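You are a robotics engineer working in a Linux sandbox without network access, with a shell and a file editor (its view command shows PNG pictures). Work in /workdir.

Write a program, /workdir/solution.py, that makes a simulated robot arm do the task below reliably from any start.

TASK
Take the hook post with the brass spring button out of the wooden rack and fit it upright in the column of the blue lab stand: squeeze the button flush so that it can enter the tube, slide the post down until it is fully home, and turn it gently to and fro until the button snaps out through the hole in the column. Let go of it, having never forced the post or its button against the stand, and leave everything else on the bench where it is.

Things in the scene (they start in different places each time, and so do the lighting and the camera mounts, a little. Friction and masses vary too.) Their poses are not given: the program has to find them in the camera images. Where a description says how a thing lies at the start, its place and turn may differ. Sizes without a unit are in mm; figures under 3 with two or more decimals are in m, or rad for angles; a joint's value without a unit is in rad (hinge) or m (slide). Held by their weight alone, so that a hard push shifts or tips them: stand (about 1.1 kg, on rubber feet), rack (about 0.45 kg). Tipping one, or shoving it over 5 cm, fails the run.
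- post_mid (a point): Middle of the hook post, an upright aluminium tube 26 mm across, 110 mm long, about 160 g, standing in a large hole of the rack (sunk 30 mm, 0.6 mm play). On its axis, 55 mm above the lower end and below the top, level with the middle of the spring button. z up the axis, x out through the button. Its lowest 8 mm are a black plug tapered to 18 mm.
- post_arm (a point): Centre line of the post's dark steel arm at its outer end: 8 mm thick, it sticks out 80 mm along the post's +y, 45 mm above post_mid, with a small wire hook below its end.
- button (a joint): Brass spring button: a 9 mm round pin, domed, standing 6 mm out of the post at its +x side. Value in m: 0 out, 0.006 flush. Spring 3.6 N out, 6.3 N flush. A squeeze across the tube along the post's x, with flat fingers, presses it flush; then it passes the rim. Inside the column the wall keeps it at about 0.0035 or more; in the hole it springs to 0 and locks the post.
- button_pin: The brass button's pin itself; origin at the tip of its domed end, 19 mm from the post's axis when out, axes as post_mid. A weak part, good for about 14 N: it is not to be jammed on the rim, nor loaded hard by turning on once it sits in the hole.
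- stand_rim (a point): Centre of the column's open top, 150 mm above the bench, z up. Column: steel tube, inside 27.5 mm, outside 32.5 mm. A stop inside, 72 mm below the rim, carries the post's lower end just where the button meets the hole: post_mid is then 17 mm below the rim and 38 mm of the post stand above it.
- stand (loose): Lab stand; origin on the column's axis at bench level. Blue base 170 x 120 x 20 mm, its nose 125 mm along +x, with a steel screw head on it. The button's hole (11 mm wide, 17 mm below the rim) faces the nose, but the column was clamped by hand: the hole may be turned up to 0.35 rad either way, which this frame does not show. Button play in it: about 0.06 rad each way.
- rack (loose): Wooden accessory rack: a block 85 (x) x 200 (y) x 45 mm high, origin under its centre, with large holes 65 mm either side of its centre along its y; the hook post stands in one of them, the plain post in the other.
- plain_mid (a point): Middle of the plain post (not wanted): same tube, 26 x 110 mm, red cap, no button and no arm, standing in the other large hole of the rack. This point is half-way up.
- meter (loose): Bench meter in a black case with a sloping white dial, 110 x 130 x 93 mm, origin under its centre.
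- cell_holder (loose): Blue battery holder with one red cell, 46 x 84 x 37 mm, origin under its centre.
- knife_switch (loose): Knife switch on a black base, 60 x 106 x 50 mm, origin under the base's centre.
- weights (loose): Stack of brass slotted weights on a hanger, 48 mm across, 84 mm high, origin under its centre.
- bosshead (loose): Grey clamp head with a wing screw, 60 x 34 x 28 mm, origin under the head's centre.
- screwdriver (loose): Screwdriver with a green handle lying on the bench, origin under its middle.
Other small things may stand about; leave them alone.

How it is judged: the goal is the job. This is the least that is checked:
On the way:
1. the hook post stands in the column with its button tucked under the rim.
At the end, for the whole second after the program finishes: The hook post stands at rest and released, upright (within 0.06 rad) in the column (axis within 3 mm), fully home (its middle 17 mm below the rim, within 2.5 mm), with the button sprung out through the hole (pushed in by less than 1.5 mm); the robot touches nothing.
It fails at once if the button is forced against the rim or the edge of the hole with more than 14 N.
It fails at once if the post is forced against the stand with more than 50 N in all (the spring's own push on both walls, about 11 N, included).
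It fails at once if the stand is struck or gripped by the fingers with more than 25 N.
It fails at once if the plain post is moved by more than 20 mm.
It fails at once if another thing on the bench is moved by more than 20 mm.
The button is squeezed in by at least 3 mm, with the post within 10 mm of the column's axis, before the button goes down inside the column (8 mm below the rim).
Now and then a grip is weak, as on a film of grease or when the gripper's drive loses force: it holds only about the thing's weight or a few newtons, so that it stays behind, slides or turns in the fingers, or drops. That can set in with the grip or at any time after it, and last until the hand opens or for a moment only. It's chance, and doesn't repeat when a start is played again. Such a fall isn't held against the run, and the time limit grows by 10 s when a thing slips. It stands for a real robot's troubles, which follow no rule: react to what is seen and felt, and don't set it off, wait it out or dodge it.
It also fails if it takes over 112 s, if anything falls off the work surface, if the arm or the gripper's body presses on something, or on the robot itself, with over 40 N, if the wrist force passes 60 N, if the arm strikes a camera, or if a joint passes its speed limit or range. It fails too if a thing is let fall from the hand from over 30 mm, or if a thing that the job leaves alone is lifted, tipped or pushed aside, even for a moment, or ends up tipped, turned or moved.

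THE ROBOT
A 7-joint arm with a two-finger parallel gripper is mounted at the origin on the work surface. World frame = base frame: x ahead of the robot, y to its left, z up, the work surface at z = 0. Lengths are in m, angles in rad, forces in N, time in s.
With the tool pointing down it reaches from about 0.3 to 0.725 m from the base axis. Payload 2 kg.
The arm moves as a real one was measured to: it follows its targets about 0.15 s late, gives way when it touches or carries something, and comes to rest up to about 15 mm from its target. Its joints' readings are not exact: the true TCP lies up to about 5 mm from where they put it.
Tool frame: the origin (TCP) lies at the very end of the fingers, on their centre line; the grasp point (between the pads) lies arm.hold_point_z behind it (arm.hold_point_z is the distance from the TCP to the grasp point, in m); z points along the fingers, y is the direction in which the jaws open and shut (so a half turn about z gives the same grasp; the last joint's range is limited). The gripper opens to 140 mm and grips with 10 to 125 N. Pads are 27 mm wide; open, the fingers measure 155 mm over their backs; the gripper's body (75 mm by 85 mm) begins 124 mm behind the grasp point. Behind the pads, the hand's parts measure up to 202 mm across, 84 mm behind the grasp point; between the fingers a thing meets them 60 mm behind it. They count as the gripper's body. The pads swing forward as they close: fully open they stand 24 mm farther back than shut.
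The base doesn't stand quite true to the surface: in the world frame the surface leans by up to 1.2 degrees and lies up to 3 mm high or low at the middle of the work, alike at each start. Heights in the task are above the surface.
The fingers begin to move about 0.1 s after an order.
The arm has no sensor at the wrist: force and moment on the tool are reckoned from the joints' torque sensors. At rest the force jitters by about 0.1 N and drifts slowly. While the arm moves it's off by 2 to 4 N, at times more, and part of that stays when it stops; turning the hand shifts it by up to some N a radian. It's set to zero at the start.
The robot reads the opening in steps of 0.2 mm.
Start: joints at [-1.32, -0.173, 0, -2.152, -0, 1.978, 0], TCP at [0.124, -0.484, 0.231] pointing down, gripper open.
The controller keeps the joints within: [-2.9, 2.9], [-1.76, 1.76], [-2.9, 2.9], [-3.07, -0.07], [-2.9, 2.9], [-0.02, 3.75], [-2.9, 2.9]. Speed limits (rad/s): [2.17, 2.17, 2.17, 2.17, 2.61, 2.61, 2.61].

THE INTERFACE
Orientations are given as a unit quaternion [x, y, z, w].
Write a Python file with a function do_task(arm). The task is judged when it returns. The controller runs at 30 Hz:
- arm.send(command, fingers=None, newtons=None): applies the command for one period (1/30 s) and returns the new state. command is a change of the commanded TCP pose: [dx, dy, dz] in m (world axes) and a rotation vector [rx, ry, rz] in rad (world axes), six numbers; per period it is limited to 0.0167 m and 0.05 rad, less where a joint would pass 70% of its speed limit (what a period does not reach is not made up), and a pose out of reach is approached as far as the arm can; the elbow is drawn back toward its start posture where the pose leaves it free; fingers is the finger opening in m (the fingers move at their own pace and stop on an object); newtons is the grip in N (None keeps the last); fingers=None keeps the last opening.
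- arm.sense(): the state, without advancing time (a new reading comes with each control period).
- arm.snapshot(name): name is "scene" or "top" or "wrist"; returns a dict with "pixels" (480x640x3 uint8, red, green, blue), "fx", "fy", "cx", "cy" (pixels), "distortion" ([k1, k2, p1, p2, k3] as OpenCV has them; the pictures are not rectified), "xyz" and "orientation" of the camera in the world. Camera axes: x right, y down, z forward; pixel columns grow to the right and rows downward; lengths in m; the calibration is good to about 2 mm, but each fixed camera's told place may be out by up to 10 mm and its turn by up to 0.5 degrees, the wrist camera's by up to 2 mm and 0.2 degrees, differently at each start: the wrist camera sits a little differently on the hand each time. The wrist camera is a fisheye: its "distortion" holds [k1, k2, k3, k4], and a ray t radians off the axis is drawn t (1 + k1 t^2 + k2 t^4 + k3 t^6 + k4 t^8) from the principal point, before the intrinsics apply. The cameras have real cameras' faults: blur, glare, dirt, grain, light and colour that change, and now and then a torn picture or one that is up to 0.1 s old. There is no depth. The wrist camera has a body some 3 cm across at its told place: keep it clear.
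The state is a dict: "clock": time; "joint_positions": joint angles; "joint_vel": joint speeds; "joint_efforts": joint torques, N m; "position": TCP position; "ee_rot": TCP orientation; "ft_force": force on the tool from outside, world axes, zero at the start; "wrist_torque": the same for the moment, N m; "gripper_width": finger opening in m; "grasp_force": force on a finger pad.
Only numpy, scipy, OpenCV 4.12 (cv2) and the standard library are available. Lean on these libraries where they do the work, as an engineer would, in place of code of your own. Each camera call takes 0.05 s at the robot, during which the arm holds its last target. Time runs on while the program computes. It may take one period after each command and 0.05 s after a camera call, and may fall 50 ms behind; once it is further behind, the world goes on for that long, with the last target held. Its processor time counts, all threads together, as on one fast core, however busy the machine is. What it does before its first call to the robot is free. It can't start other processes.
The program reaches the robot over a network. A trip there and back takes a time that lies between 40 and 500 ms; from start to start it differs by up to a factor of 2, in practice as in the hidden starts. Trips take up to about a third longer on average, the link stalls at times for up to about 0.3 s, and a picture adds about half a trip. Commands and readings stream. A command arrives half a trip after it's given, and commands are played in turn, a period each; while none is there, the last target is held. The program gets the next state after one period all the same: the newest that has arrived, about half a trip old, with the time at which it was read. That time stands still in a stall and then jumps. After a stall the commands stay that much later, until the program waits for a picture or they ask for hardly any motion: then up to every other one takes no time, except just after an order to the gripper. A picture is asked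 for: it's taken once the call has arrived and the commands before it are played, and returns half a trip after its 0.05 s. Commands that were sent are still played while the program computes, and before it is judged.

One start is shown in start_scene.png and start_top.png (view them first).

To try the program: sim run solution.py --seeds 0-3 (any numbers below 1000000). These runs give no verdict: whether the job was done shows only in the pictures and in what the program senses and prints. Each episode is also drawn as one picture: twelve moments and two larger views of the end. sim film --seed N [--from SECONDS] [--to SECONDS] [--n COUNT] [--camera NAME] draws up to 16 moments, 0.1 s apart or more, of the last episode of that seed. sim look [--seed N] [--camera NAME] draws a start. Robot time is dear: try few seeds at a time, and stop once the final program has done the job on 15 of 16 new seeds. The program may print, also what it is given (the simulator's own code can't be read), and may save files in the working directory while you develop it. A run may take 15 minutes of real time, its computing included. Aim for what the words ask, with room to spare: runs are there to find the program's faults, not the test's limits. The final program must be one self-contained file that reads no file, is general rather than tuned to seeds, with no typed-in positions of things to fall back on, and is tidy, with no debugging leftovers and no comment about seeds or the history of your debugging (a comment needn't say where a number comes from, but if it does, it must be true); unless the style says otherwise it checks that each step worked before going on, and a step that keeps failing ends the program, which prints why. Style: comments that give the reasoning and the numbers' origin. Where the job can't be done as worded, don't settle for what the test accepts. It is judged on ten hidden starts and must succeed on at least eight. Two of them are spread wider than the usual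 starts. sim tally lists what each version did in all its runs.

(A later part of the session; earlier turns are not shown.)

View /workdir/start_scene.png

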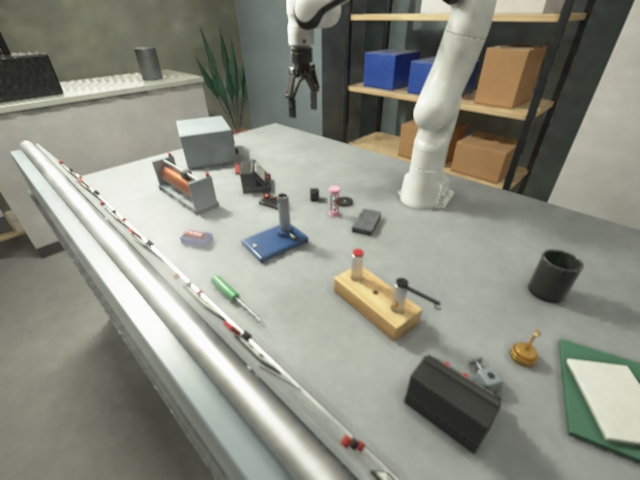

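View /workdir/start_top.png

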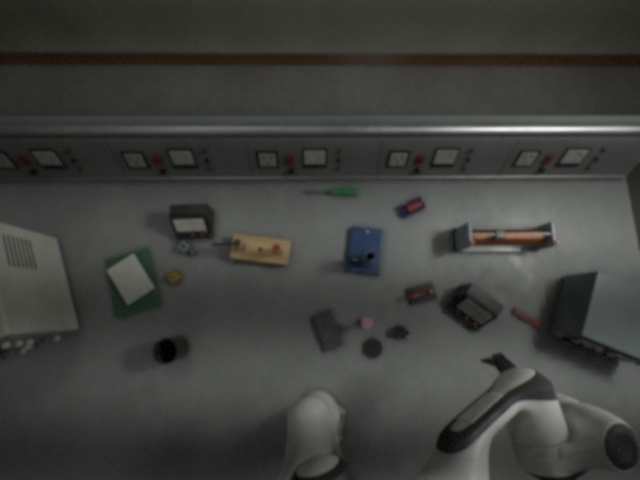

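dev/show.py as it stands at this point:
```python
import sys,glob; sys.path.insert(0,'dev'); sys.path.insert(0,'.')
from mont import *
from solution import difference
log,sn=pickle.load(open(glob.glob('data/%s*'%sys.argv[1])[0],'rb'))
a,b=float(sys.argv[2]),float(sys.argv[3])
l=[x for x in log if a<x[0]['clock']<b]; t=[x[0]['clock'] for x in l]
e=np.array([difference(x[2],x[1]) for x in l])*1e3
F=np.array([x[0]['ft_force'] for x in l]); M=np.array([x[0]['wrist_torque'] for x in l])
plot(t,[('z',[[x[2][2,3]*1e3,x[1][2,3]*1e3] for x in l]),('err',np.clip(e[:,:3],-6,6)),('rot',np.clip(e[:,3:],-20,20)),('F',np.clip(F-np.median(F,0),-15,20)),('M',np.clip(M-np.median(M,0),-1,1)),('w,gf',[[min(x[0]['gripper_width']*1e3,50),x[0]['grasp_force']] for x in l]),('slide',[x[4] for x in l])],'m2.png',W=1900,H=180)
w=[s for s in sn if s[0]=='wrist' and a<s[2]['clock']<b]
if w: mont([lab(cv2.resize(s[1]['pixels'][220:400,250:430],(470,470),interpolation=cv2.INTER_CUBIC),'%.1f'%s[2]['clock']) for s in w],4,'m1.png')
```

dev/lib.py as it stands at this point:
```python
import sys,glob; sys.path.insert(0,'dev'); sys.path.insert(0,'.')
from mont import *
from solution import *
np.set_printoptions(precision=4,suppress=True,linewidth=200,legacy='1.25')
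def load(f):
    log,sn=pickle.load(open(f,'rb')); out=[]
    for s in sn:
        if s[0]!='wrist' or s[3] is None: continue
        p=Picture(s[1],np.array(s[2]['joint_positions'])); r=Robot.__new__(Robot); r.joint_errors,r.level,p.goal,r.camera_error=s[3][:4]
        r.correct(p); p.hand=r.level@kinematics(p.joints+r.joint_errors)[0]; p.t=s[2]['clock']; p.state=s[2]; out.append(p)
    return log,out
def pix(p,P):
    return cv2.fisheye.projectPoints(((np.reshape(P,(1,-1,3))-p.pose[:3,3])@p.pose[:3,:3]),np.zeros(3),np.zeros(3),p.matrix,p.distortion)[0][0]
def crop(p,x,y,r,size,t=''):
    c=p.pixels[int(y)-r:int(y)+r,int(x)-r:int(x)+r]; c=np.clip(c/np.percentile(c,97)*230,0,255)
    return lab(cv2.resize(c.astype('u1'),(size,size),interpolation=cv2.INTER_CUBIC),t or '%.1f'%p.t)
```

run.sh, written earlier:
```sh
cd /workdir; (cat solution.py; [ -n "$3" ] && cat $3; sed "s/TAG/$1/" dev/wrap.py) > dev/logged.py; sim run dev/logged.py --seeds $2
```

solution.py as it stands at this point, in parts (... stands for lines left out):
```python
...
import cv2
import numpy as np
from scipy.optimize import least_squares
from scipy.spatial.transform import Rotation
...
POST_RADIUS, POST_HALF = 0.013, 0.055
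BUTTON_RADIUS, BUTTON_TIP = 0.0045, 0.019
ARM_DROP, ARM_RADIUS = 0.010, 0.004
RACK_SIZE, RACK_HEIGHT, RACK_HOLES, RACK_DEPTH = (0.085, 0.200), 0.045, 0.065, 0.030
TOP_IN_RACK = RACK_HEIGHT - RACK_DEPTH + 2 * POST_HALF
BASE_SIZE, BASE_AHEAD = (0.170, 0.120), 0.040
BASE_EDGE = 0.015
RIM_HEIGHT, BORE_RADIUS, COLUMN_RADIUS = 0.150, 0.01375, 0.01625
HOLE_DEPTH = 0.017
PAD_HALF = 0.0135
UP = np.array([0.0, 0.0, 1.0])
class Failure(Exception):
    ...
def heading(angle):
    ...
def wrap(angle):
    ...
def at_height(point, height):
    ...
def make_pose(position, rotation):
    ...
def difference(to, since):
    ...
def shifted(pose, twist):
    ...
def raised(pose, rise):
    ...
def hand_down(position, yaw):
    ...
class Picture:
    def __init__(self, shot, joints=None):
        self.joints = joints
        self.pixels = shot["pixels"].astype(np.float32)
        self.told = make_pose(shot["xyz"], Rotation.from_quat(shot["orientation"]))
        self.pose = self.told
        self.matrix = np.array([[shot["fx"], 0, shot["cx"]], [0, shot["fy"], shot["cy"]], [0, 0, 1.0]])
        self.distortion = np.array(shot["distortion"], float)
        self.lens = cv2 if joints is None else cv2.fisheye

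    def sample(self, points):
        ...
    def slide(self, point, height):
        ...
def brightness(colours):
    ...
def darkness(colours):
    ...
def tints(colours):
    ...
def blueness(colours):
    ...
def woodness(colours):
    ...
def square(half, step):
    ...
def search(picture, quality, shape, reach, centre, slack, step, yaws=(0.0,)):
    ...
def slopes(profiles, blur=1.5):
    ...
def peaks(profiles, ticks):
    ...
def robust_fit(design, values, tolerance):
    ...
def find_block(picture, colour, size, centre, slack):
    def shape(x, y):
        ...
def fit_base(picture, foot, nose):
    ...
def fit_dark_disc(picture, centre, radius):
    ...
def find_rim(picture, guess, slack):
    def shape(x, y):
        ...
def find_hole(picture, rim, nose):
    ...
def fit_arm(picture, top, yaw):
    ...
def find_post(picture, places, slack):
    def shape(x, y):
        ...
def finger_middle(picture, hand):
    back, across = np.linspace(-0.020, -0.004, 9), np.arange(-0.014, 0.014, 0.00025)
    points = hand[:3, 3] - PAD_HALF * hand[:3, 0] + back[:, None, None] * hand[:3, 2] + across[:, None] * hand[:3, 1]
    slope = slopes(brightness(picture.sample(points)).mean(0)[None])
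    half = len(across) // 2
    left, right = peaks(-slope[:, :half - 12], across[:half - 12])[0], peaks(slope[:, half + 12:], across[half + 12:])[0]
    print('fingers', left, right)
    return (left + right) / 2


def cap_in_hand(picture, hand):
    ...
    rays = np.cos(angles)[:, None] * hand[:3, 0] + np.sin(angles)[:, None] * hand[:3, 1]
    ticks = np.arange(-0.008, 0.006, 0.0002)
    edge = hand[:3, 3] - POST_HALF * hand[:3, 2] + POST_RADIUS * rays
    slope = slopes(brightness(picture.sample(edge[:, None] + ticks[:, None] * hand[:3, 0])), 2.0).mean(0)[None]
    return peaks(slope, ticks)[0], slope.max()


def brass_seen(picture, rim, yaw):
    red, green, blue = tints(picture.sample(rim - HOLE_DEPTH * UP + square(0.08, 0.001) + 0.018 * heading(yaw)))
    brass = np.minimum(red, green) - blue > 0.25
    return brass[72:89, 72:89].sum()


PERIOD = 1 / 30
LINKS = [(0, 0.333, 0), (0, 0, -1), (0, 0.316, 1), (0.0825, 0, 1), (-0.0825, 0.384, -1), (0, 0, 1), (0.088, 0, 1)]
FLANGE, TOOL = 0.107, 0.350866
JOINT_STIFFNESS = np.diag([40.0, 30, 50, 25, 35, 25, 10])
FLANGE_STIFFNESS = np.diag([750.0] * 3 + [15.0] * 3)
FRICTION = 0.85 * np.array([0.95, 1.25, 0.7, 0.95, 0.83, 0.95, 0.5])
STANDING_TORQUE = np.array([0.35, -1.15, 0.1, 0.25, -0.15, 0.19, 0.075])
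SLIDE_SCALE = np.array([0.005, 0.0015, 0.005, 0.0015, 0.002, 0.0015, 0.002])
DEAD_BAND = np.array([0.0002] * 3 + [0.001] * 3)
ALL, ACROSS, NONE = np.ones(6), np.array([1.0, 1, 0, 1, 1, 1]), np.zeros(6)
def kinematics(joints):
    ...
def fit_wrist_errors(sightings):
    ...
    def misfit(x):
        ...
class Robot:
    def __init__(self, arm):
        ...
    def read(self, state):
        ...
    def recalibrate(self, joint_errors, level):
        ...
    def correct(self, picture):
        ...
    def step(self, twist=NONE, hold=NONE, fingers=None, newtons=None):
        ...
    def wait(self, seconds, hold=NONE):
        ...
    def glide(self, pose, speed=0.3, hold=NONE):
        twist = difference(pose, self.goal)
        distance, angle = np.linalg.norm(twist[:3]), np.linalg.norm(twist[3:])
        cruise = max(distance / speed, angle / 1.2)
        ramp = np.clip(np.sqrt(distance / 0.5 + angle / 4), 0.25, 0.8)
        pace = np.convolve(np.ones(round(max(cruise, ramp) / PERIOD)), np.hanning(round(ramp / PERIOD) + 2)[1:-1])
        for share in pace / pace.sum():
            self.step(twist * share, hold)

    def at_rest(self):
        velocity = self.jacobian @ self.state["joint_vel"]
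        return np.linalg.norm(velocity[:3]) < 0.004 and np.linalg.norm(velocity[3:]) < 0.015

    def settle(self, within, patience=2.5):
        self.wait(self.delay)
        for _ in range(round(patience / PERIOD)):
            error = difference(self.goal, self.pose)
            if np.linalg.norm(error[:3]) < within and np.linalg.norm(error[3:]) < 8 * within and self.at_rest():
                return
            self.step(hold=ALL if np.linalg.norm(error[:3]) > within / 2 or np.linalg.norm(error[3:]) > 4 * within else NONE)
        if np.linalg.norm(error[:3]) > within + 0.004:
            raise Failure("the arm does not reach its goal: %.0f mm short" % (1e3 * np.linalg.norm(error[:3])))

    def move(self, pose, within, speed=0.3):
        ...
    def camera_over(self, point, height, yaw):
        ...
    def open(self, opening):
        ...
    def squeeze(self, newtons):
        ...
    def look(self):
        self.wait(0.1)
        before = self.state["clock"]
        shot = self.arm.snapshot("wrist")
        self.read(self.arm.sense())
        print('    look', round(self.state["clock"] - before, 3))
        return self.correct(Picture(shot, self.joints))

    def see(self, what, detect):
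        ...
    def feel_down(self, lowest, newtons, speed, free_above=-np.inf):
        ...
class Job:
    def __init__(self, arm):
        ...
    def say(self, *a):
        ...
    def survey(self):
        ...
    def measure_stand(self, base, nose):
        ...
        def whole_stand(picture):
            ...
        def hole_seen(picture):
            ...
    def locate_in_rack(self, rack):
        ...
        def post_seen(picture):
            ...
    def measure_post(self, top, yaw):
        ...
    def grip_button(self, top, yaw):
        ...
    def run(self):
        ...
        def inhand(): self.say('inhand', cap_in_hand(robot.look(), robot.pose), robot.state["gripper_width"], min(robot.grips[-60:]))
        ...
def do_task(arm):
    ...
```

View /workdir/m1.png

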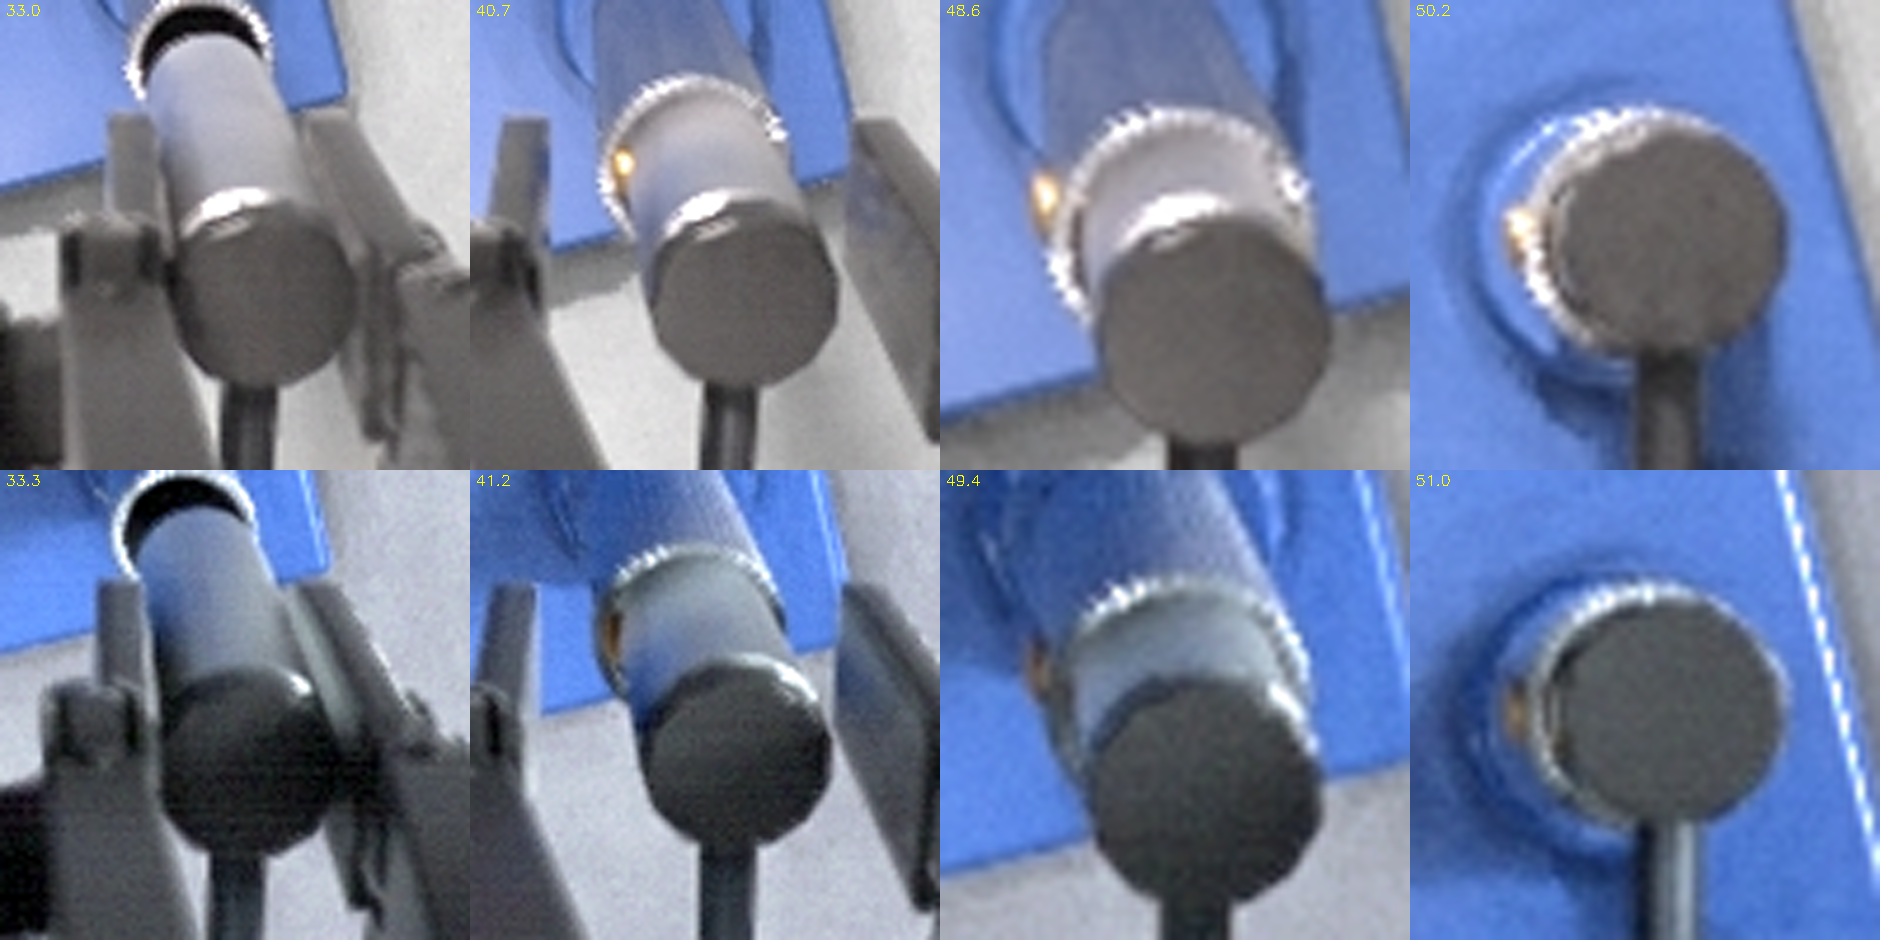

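```bash
cd /workdir; python3 - <<'EOF'
s=open('solution.py').read()
s=s.replace('''        ramp = np.clip(np.sqrt(distance / 0.5 + angle / 4), 0.25, 0.8)''','''        ramp = np.clip(np.sqrt(distance / 0.15 + angle / 4), 0.25, 1.2)''')
s=s.replace('''        self.wait(self.delay)
        for _ in range(round(patience''','''        self.come_to_rest()
        for _ in range(round(patience''')
s=s.replace('''    def settle(self''','''    def come_to_rest(self):
        self.wait(self.delay)
        for _ in range(30):
            if self.at_rest():
                return
            self.step()

    def settle(self''')
s=s.replace("        print('    look', round(self.state[\"clock\"] - before, 3))\n","").replace("    print('fingers', left, right)\n","")
s=s.replace('''        self.lens = cv2 if''','''        thumbnail = np.log(self.pixels[::8, ::8] + 8.0)
        self.cast = np.median((thumbnail - thumbnail[..., 1:2]).reshape(-1, 3), 0)
        self.lens = cv2 if''')
a=s.index("def brass_seen"); b=s.index("PERIOD =")
s=s[:a]+'''def brass_seen(picture, rim, yaw):
    logs = np.log(picture.sample(rim - HOLE_DEPTH * UP + 0.0175 * heading(yaw) + square(0.007, 0.0005)) + 8.0) - picture.cast
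    return cv2.GaussianBlur(logs[..., 0] - logs[..., 2], (0, 0), 1.5).max()


'''+s[b:]
open('solution.py','w').write(s)
EOF
cat > dev/light.py <<'EOF'

_ms=Job.measure_stand
def ms(self,*a):
    _ms(self,*a); self.true=self.hole; self.hole+=0.22
Job.measure_stand=ms
_run=Job.run
def run(self):
    _run(self); r=self.robot
    r.open(0.05)
    r.move(hand_down(self.rim+0.05*UP,self.hole),.002); r.move(hand_down(self.rim+0.012*UP,self.hole),.0007,.08)
    r.open(0.03)
    for w in np.arange(0.027,0.0199,-0.0005):
        r.step(fingers=w,newtons=10); r.wait(.5); print(round(w,4),r.state['gripper_width'],round(r.state['grasp_force'],1))
        if r.state['grasp_force']>4: break
    for a in (0.1,-0.15):
        r.glide(hand_down(self.rim+0.012*UP,self.true+a),.1) if False else [r.step(np.r_[0,0,0,0,0,-0.004]) for i in range(round((np.arctan2(r.goal[1,1],r.goal[0,1])-self.true-a)/.004))]
        r.wait(.6); r.open(0.06); p=r.look(); self.say(a,brass_seen(p,self.rim,self.true),fit_arm(p,self.rim+.038*UP,self.true+a),self.true)
        r.step(fingers=w+.003); r.wait(.5); r.step(fingers=w); r.wait(.5)
    r.open(.06)
Job.run=run
EOF
bash dev/run.sh e 4 dev/light.py; python3 dev/show.py re_ 45 90
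```

View /workdir/m1.png

View /workdir/m2.png

```text
seed 4: ran (69.78 s, 0.39 s of it while the program computed)
  peaks (forces smoothed over 0.04 s; joint_speed as a share of its limit): {'wrist_N': 10.68, 'joint_speed': 0.39}
  printed:
    11.1 lean [0.0108 0.0032 0.9999] 1.0 | err [ 2.6  2.  -2.1  3.1 -3.6 -3.3]
    11.1 lean [0.0159 0.0054 0.9999] 0.9833333333333333 | err [ 2.6  2.  -2.1  3.1 -3.6 -3.3]
    11.1 cal [0.5597 0.1703 0.1487] [0.     0.     0.     0.     0.0139 0.0009 0.0175] -0.0011411884725093728 0.10471975511965947 | err [ 2.6  2.  -2.1  3.1 -3.6 -3.3]
    11.1 hole 0.19913664228377637 | err [ 2.6  2.  -2.1  3.1 -3.6 -3.2]
    12.4 hole2 0.20835985160527523 | err [-0.1 -0.8 -1.4 -5.9  5.8  4.4]
    17.9 post [ 0.6218 -0.2512  0.125 ] 0.14038563722475564 | err [ 1.2 -1.1  1.3 -4.  -2.8  3.5]
    21.4 touch 0.12693198591386598 | err [-0.1 -0.2  0.  -1.9  0.1 -0.8]
    26.1 around | err [-0.5 -0.  -0.3  0.4  0.8 -0.8]
    27.4 grip 0.025374999999999998 19.510988152528626 | err [-0.6  0.  -0.5 -0.3  1.6 -0.4]
    27.7 inhand (-0.003382095743715771, 0.06830125) 0.025374999999999998 0.0 | err [-0.6  0.  -0.5 -0.3  1.6 -0.4]
    29.1 inhand (-0.003368671590089806, 0.06755315) 0.025374999999999998 0.0 | err [-0.5 -0.3  1.3 -0.4  3.5 -0.6]
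    35.7 inhand (-0.003527058821916588, 0.07796033) 0.025374999999999998 19.428098877801858 | err [-0.4  0.2 -0.1  1.6  2.   3.6]
    42.2 rim 0.152069836158475 | err [-0.5  0.3  0.1  4.5  4.4 -0.4]
    42.5 inhand (-0.003606352942436941, 0.08487182) 0.025374999999999998 19.416226480053638 | err [-0.6  0.3 -0.2  4.5  4.9 -0.4]
    49.9 home 0.19001838066895285 | err [-1.5 -0.6  0.1 -2.5  3.3 -0.2]
    51.2 brass 0.4279166 | err [-0.6 -0.7 -0.9 -2.9  5.1 -0.9]
    53.4 brass 0.19239528 (array([0.5609, 0.1711, 0.19  ]), 0.0889968689817286) [0.5608 0.1704 0.15  ] 0.42835985160527523 | err [ 0.4 -1.4  0.3 -3.   2.  -7.1]
    0.027 0.026949999999999998 0.0
    0.0265 0.026425 0.0
    0.026 0.026075 0.3
    0.0255 0.025725 4.6
    62.4 0.1 0.53998667 0.11301986233578942 0.20835985160527523 | err [ -0.    0.2  -0.5   0.9   0.1 -17.6]
    66.9 -0.15 0.46400756 0.09793129303168122 0.20835985160527523 | err [ -0.2  -0.2  -0.6   0.2   0.8 -18.4]
    saved re_4589
seed 4 drawn, picture: /workdir/pics/film_8_4.png
1 run
```

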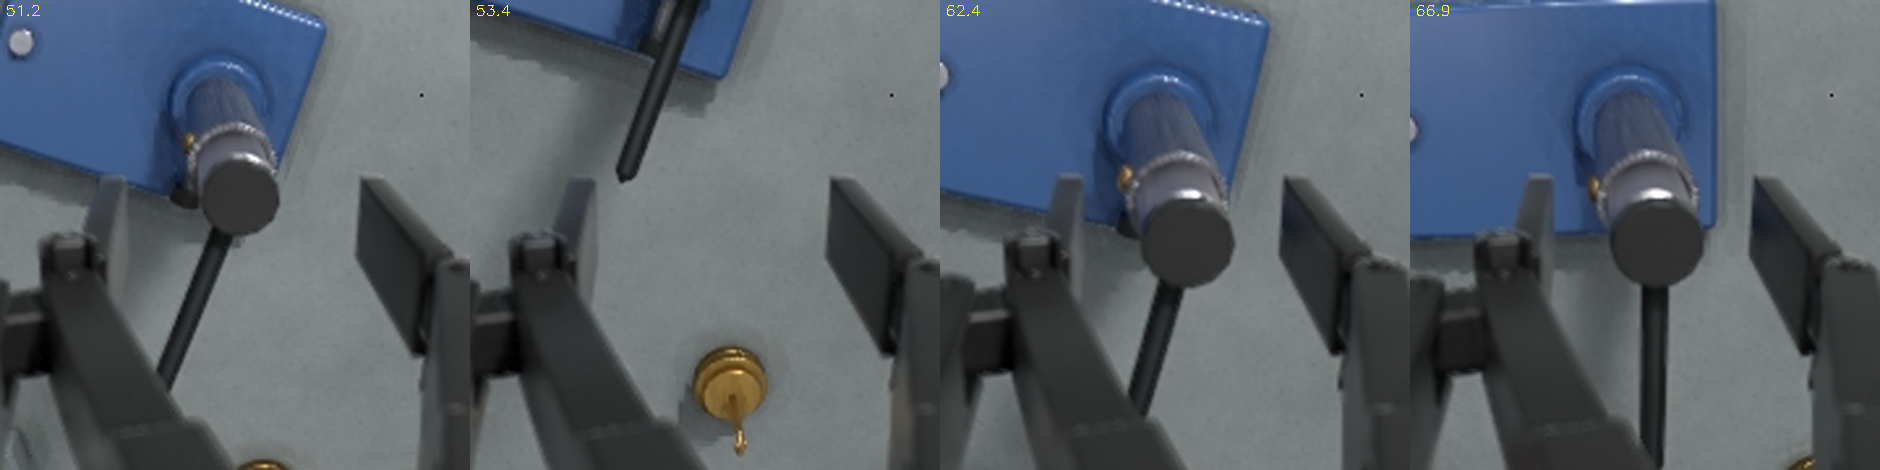

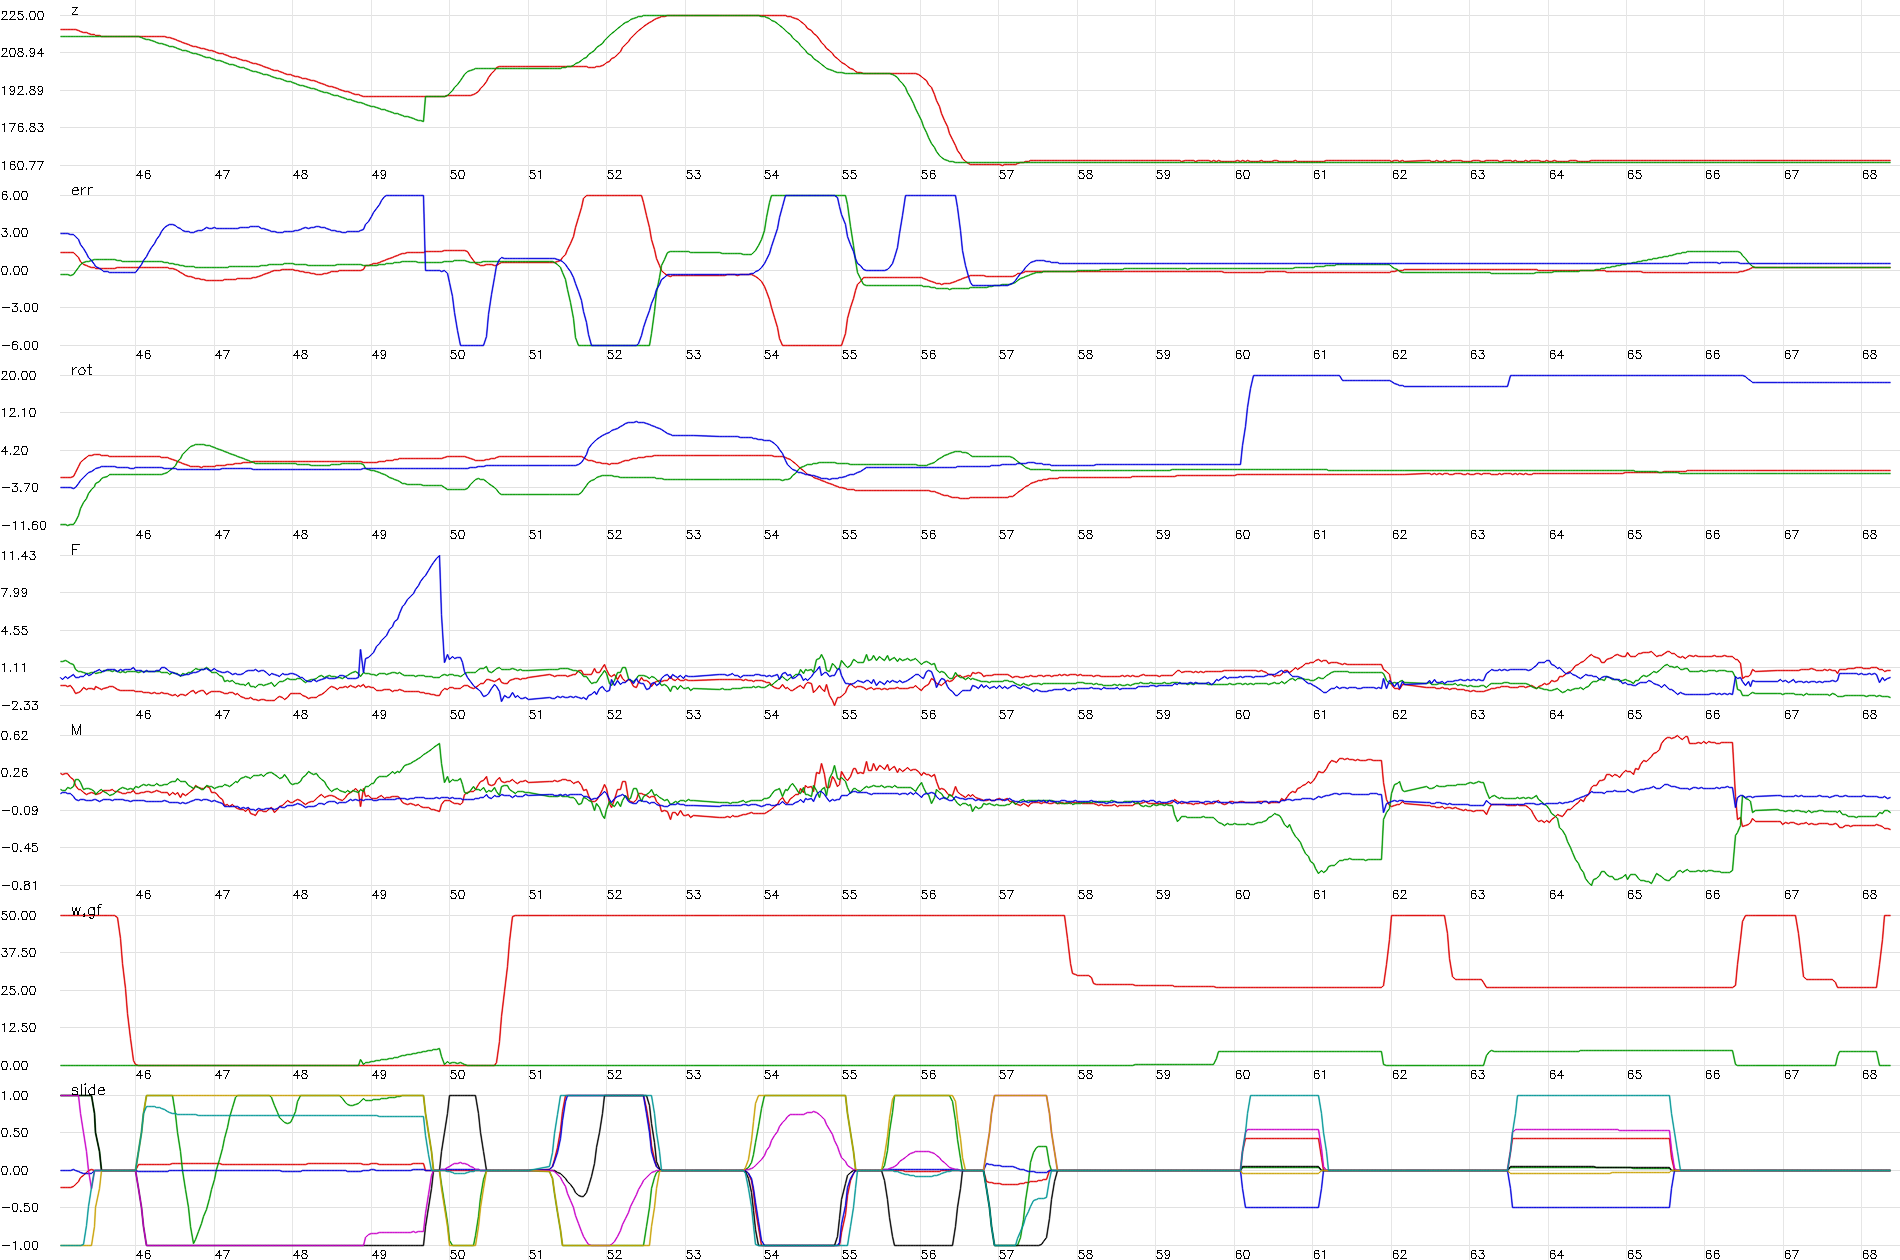

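```bash
cd /workdir; python3 - <<'EOF'
import sys; sys.path.insert(0,'dev')
from lib import *
ims=[]
log,P=load(glob.glob('data/re_*')[0]); rim=np.array([0.5608,0.1704,0.15])
for p in P[2:4]:
    x,y=pix(p,rim)[0]; ims.append(crop(p,x,y,25,470))
for p in P[-7:-4]: ims.append(crop(p,345,335,80,470))
for p in P[-4:-1]:
    x,y=pix(p,rim)[0]; ims.append(crop(p,x,y,30,470))
mont(ims,4,'m1.png')
EOF
sim film --seed 4 --from 42.4 --to 44.2 --n 12 --camera wrist
```

View /workdir/m1.png

```text
picture: /workdir/pics/part_0_4.png
```

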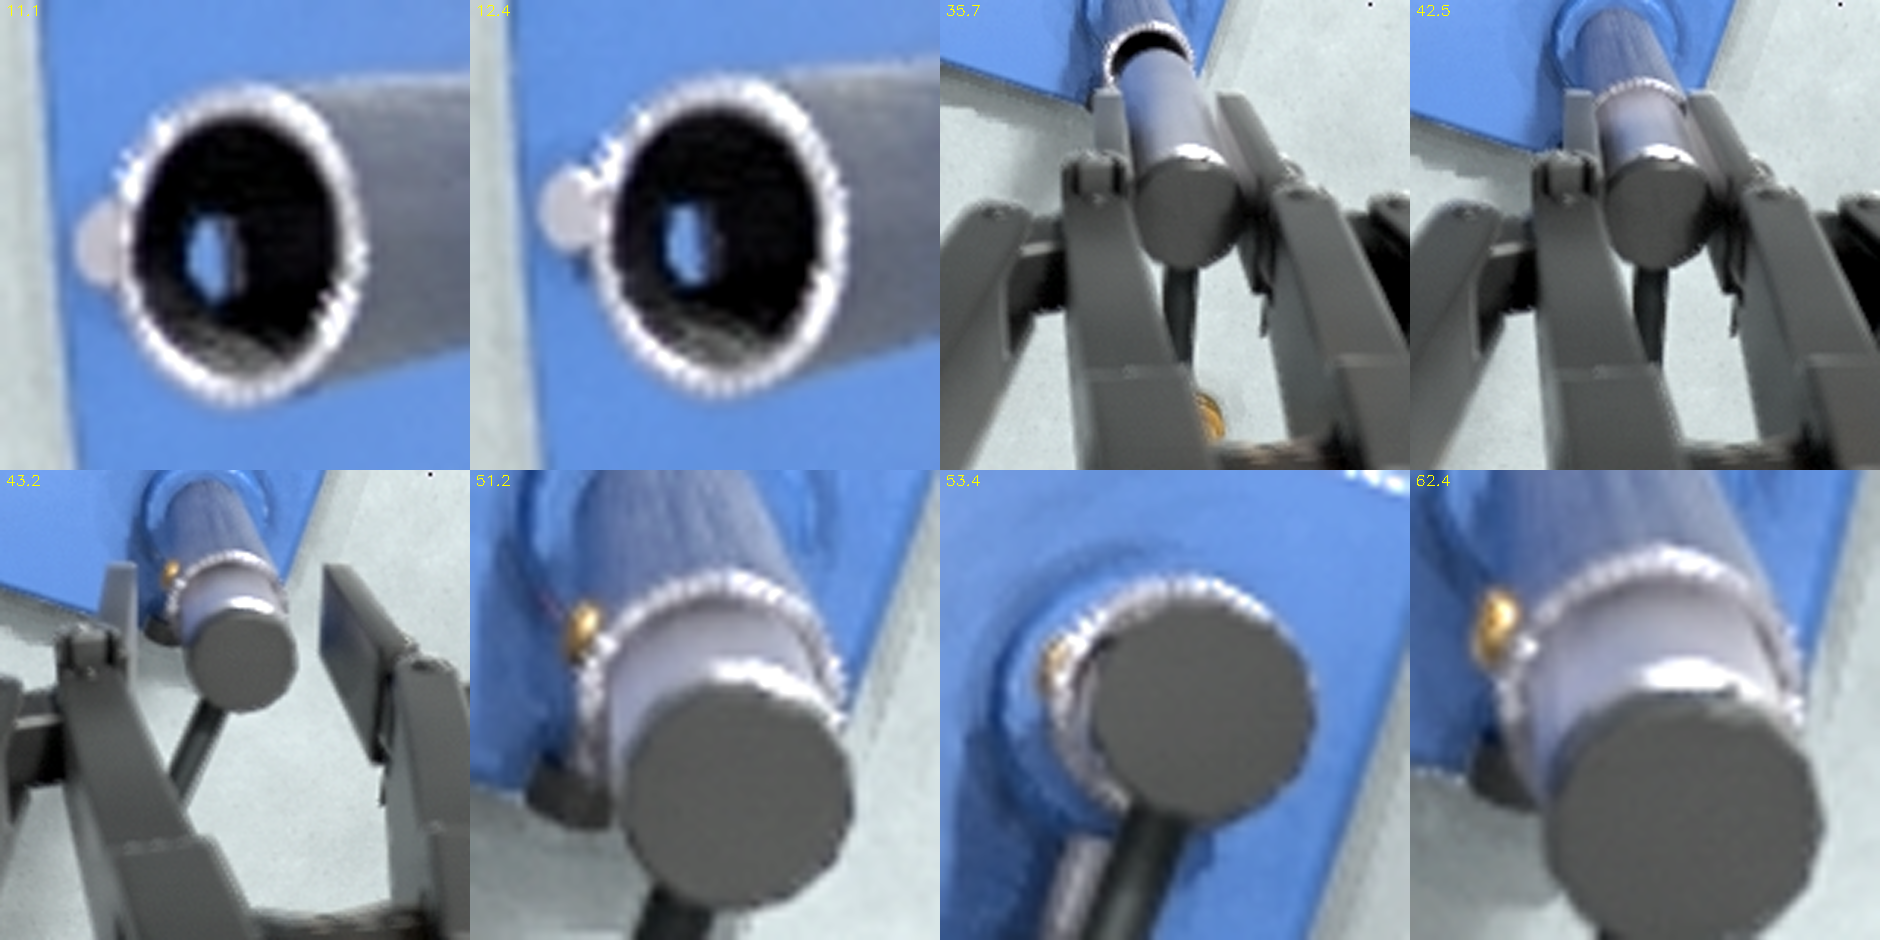

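```bash
cd /workdir; python3 - <<'EOF'
import sys; sys.path.insert(0,'dev')
from lib import *
ims=[]
for f in sorted(glob.glob('data/r[de]*')):
    log,P=load(f)
    for p in P:
        if abs(p.state['gripper_width']-.0254)<.001 and p.state['grasp_force']>10:
            h=p.hand; g=square(.024,.00012); pts=h[:3,3]-POST_HALF*h[:3,2]+g[...,:1]*h[:3,0]-g[...,1:2]*h[:3,1]
            c=p.sample(pts); c=255*np.clip(c/np.percentile(c,97),0,1)**.6
            im=lab(c.astype('u1'),'%.1f'%p.t); cv2.circle(im,(200,200),108,(0,0,255)); ims.append(im)
mont(ims,4,'m1.png')
EOF
```

View /workdir/m1.png

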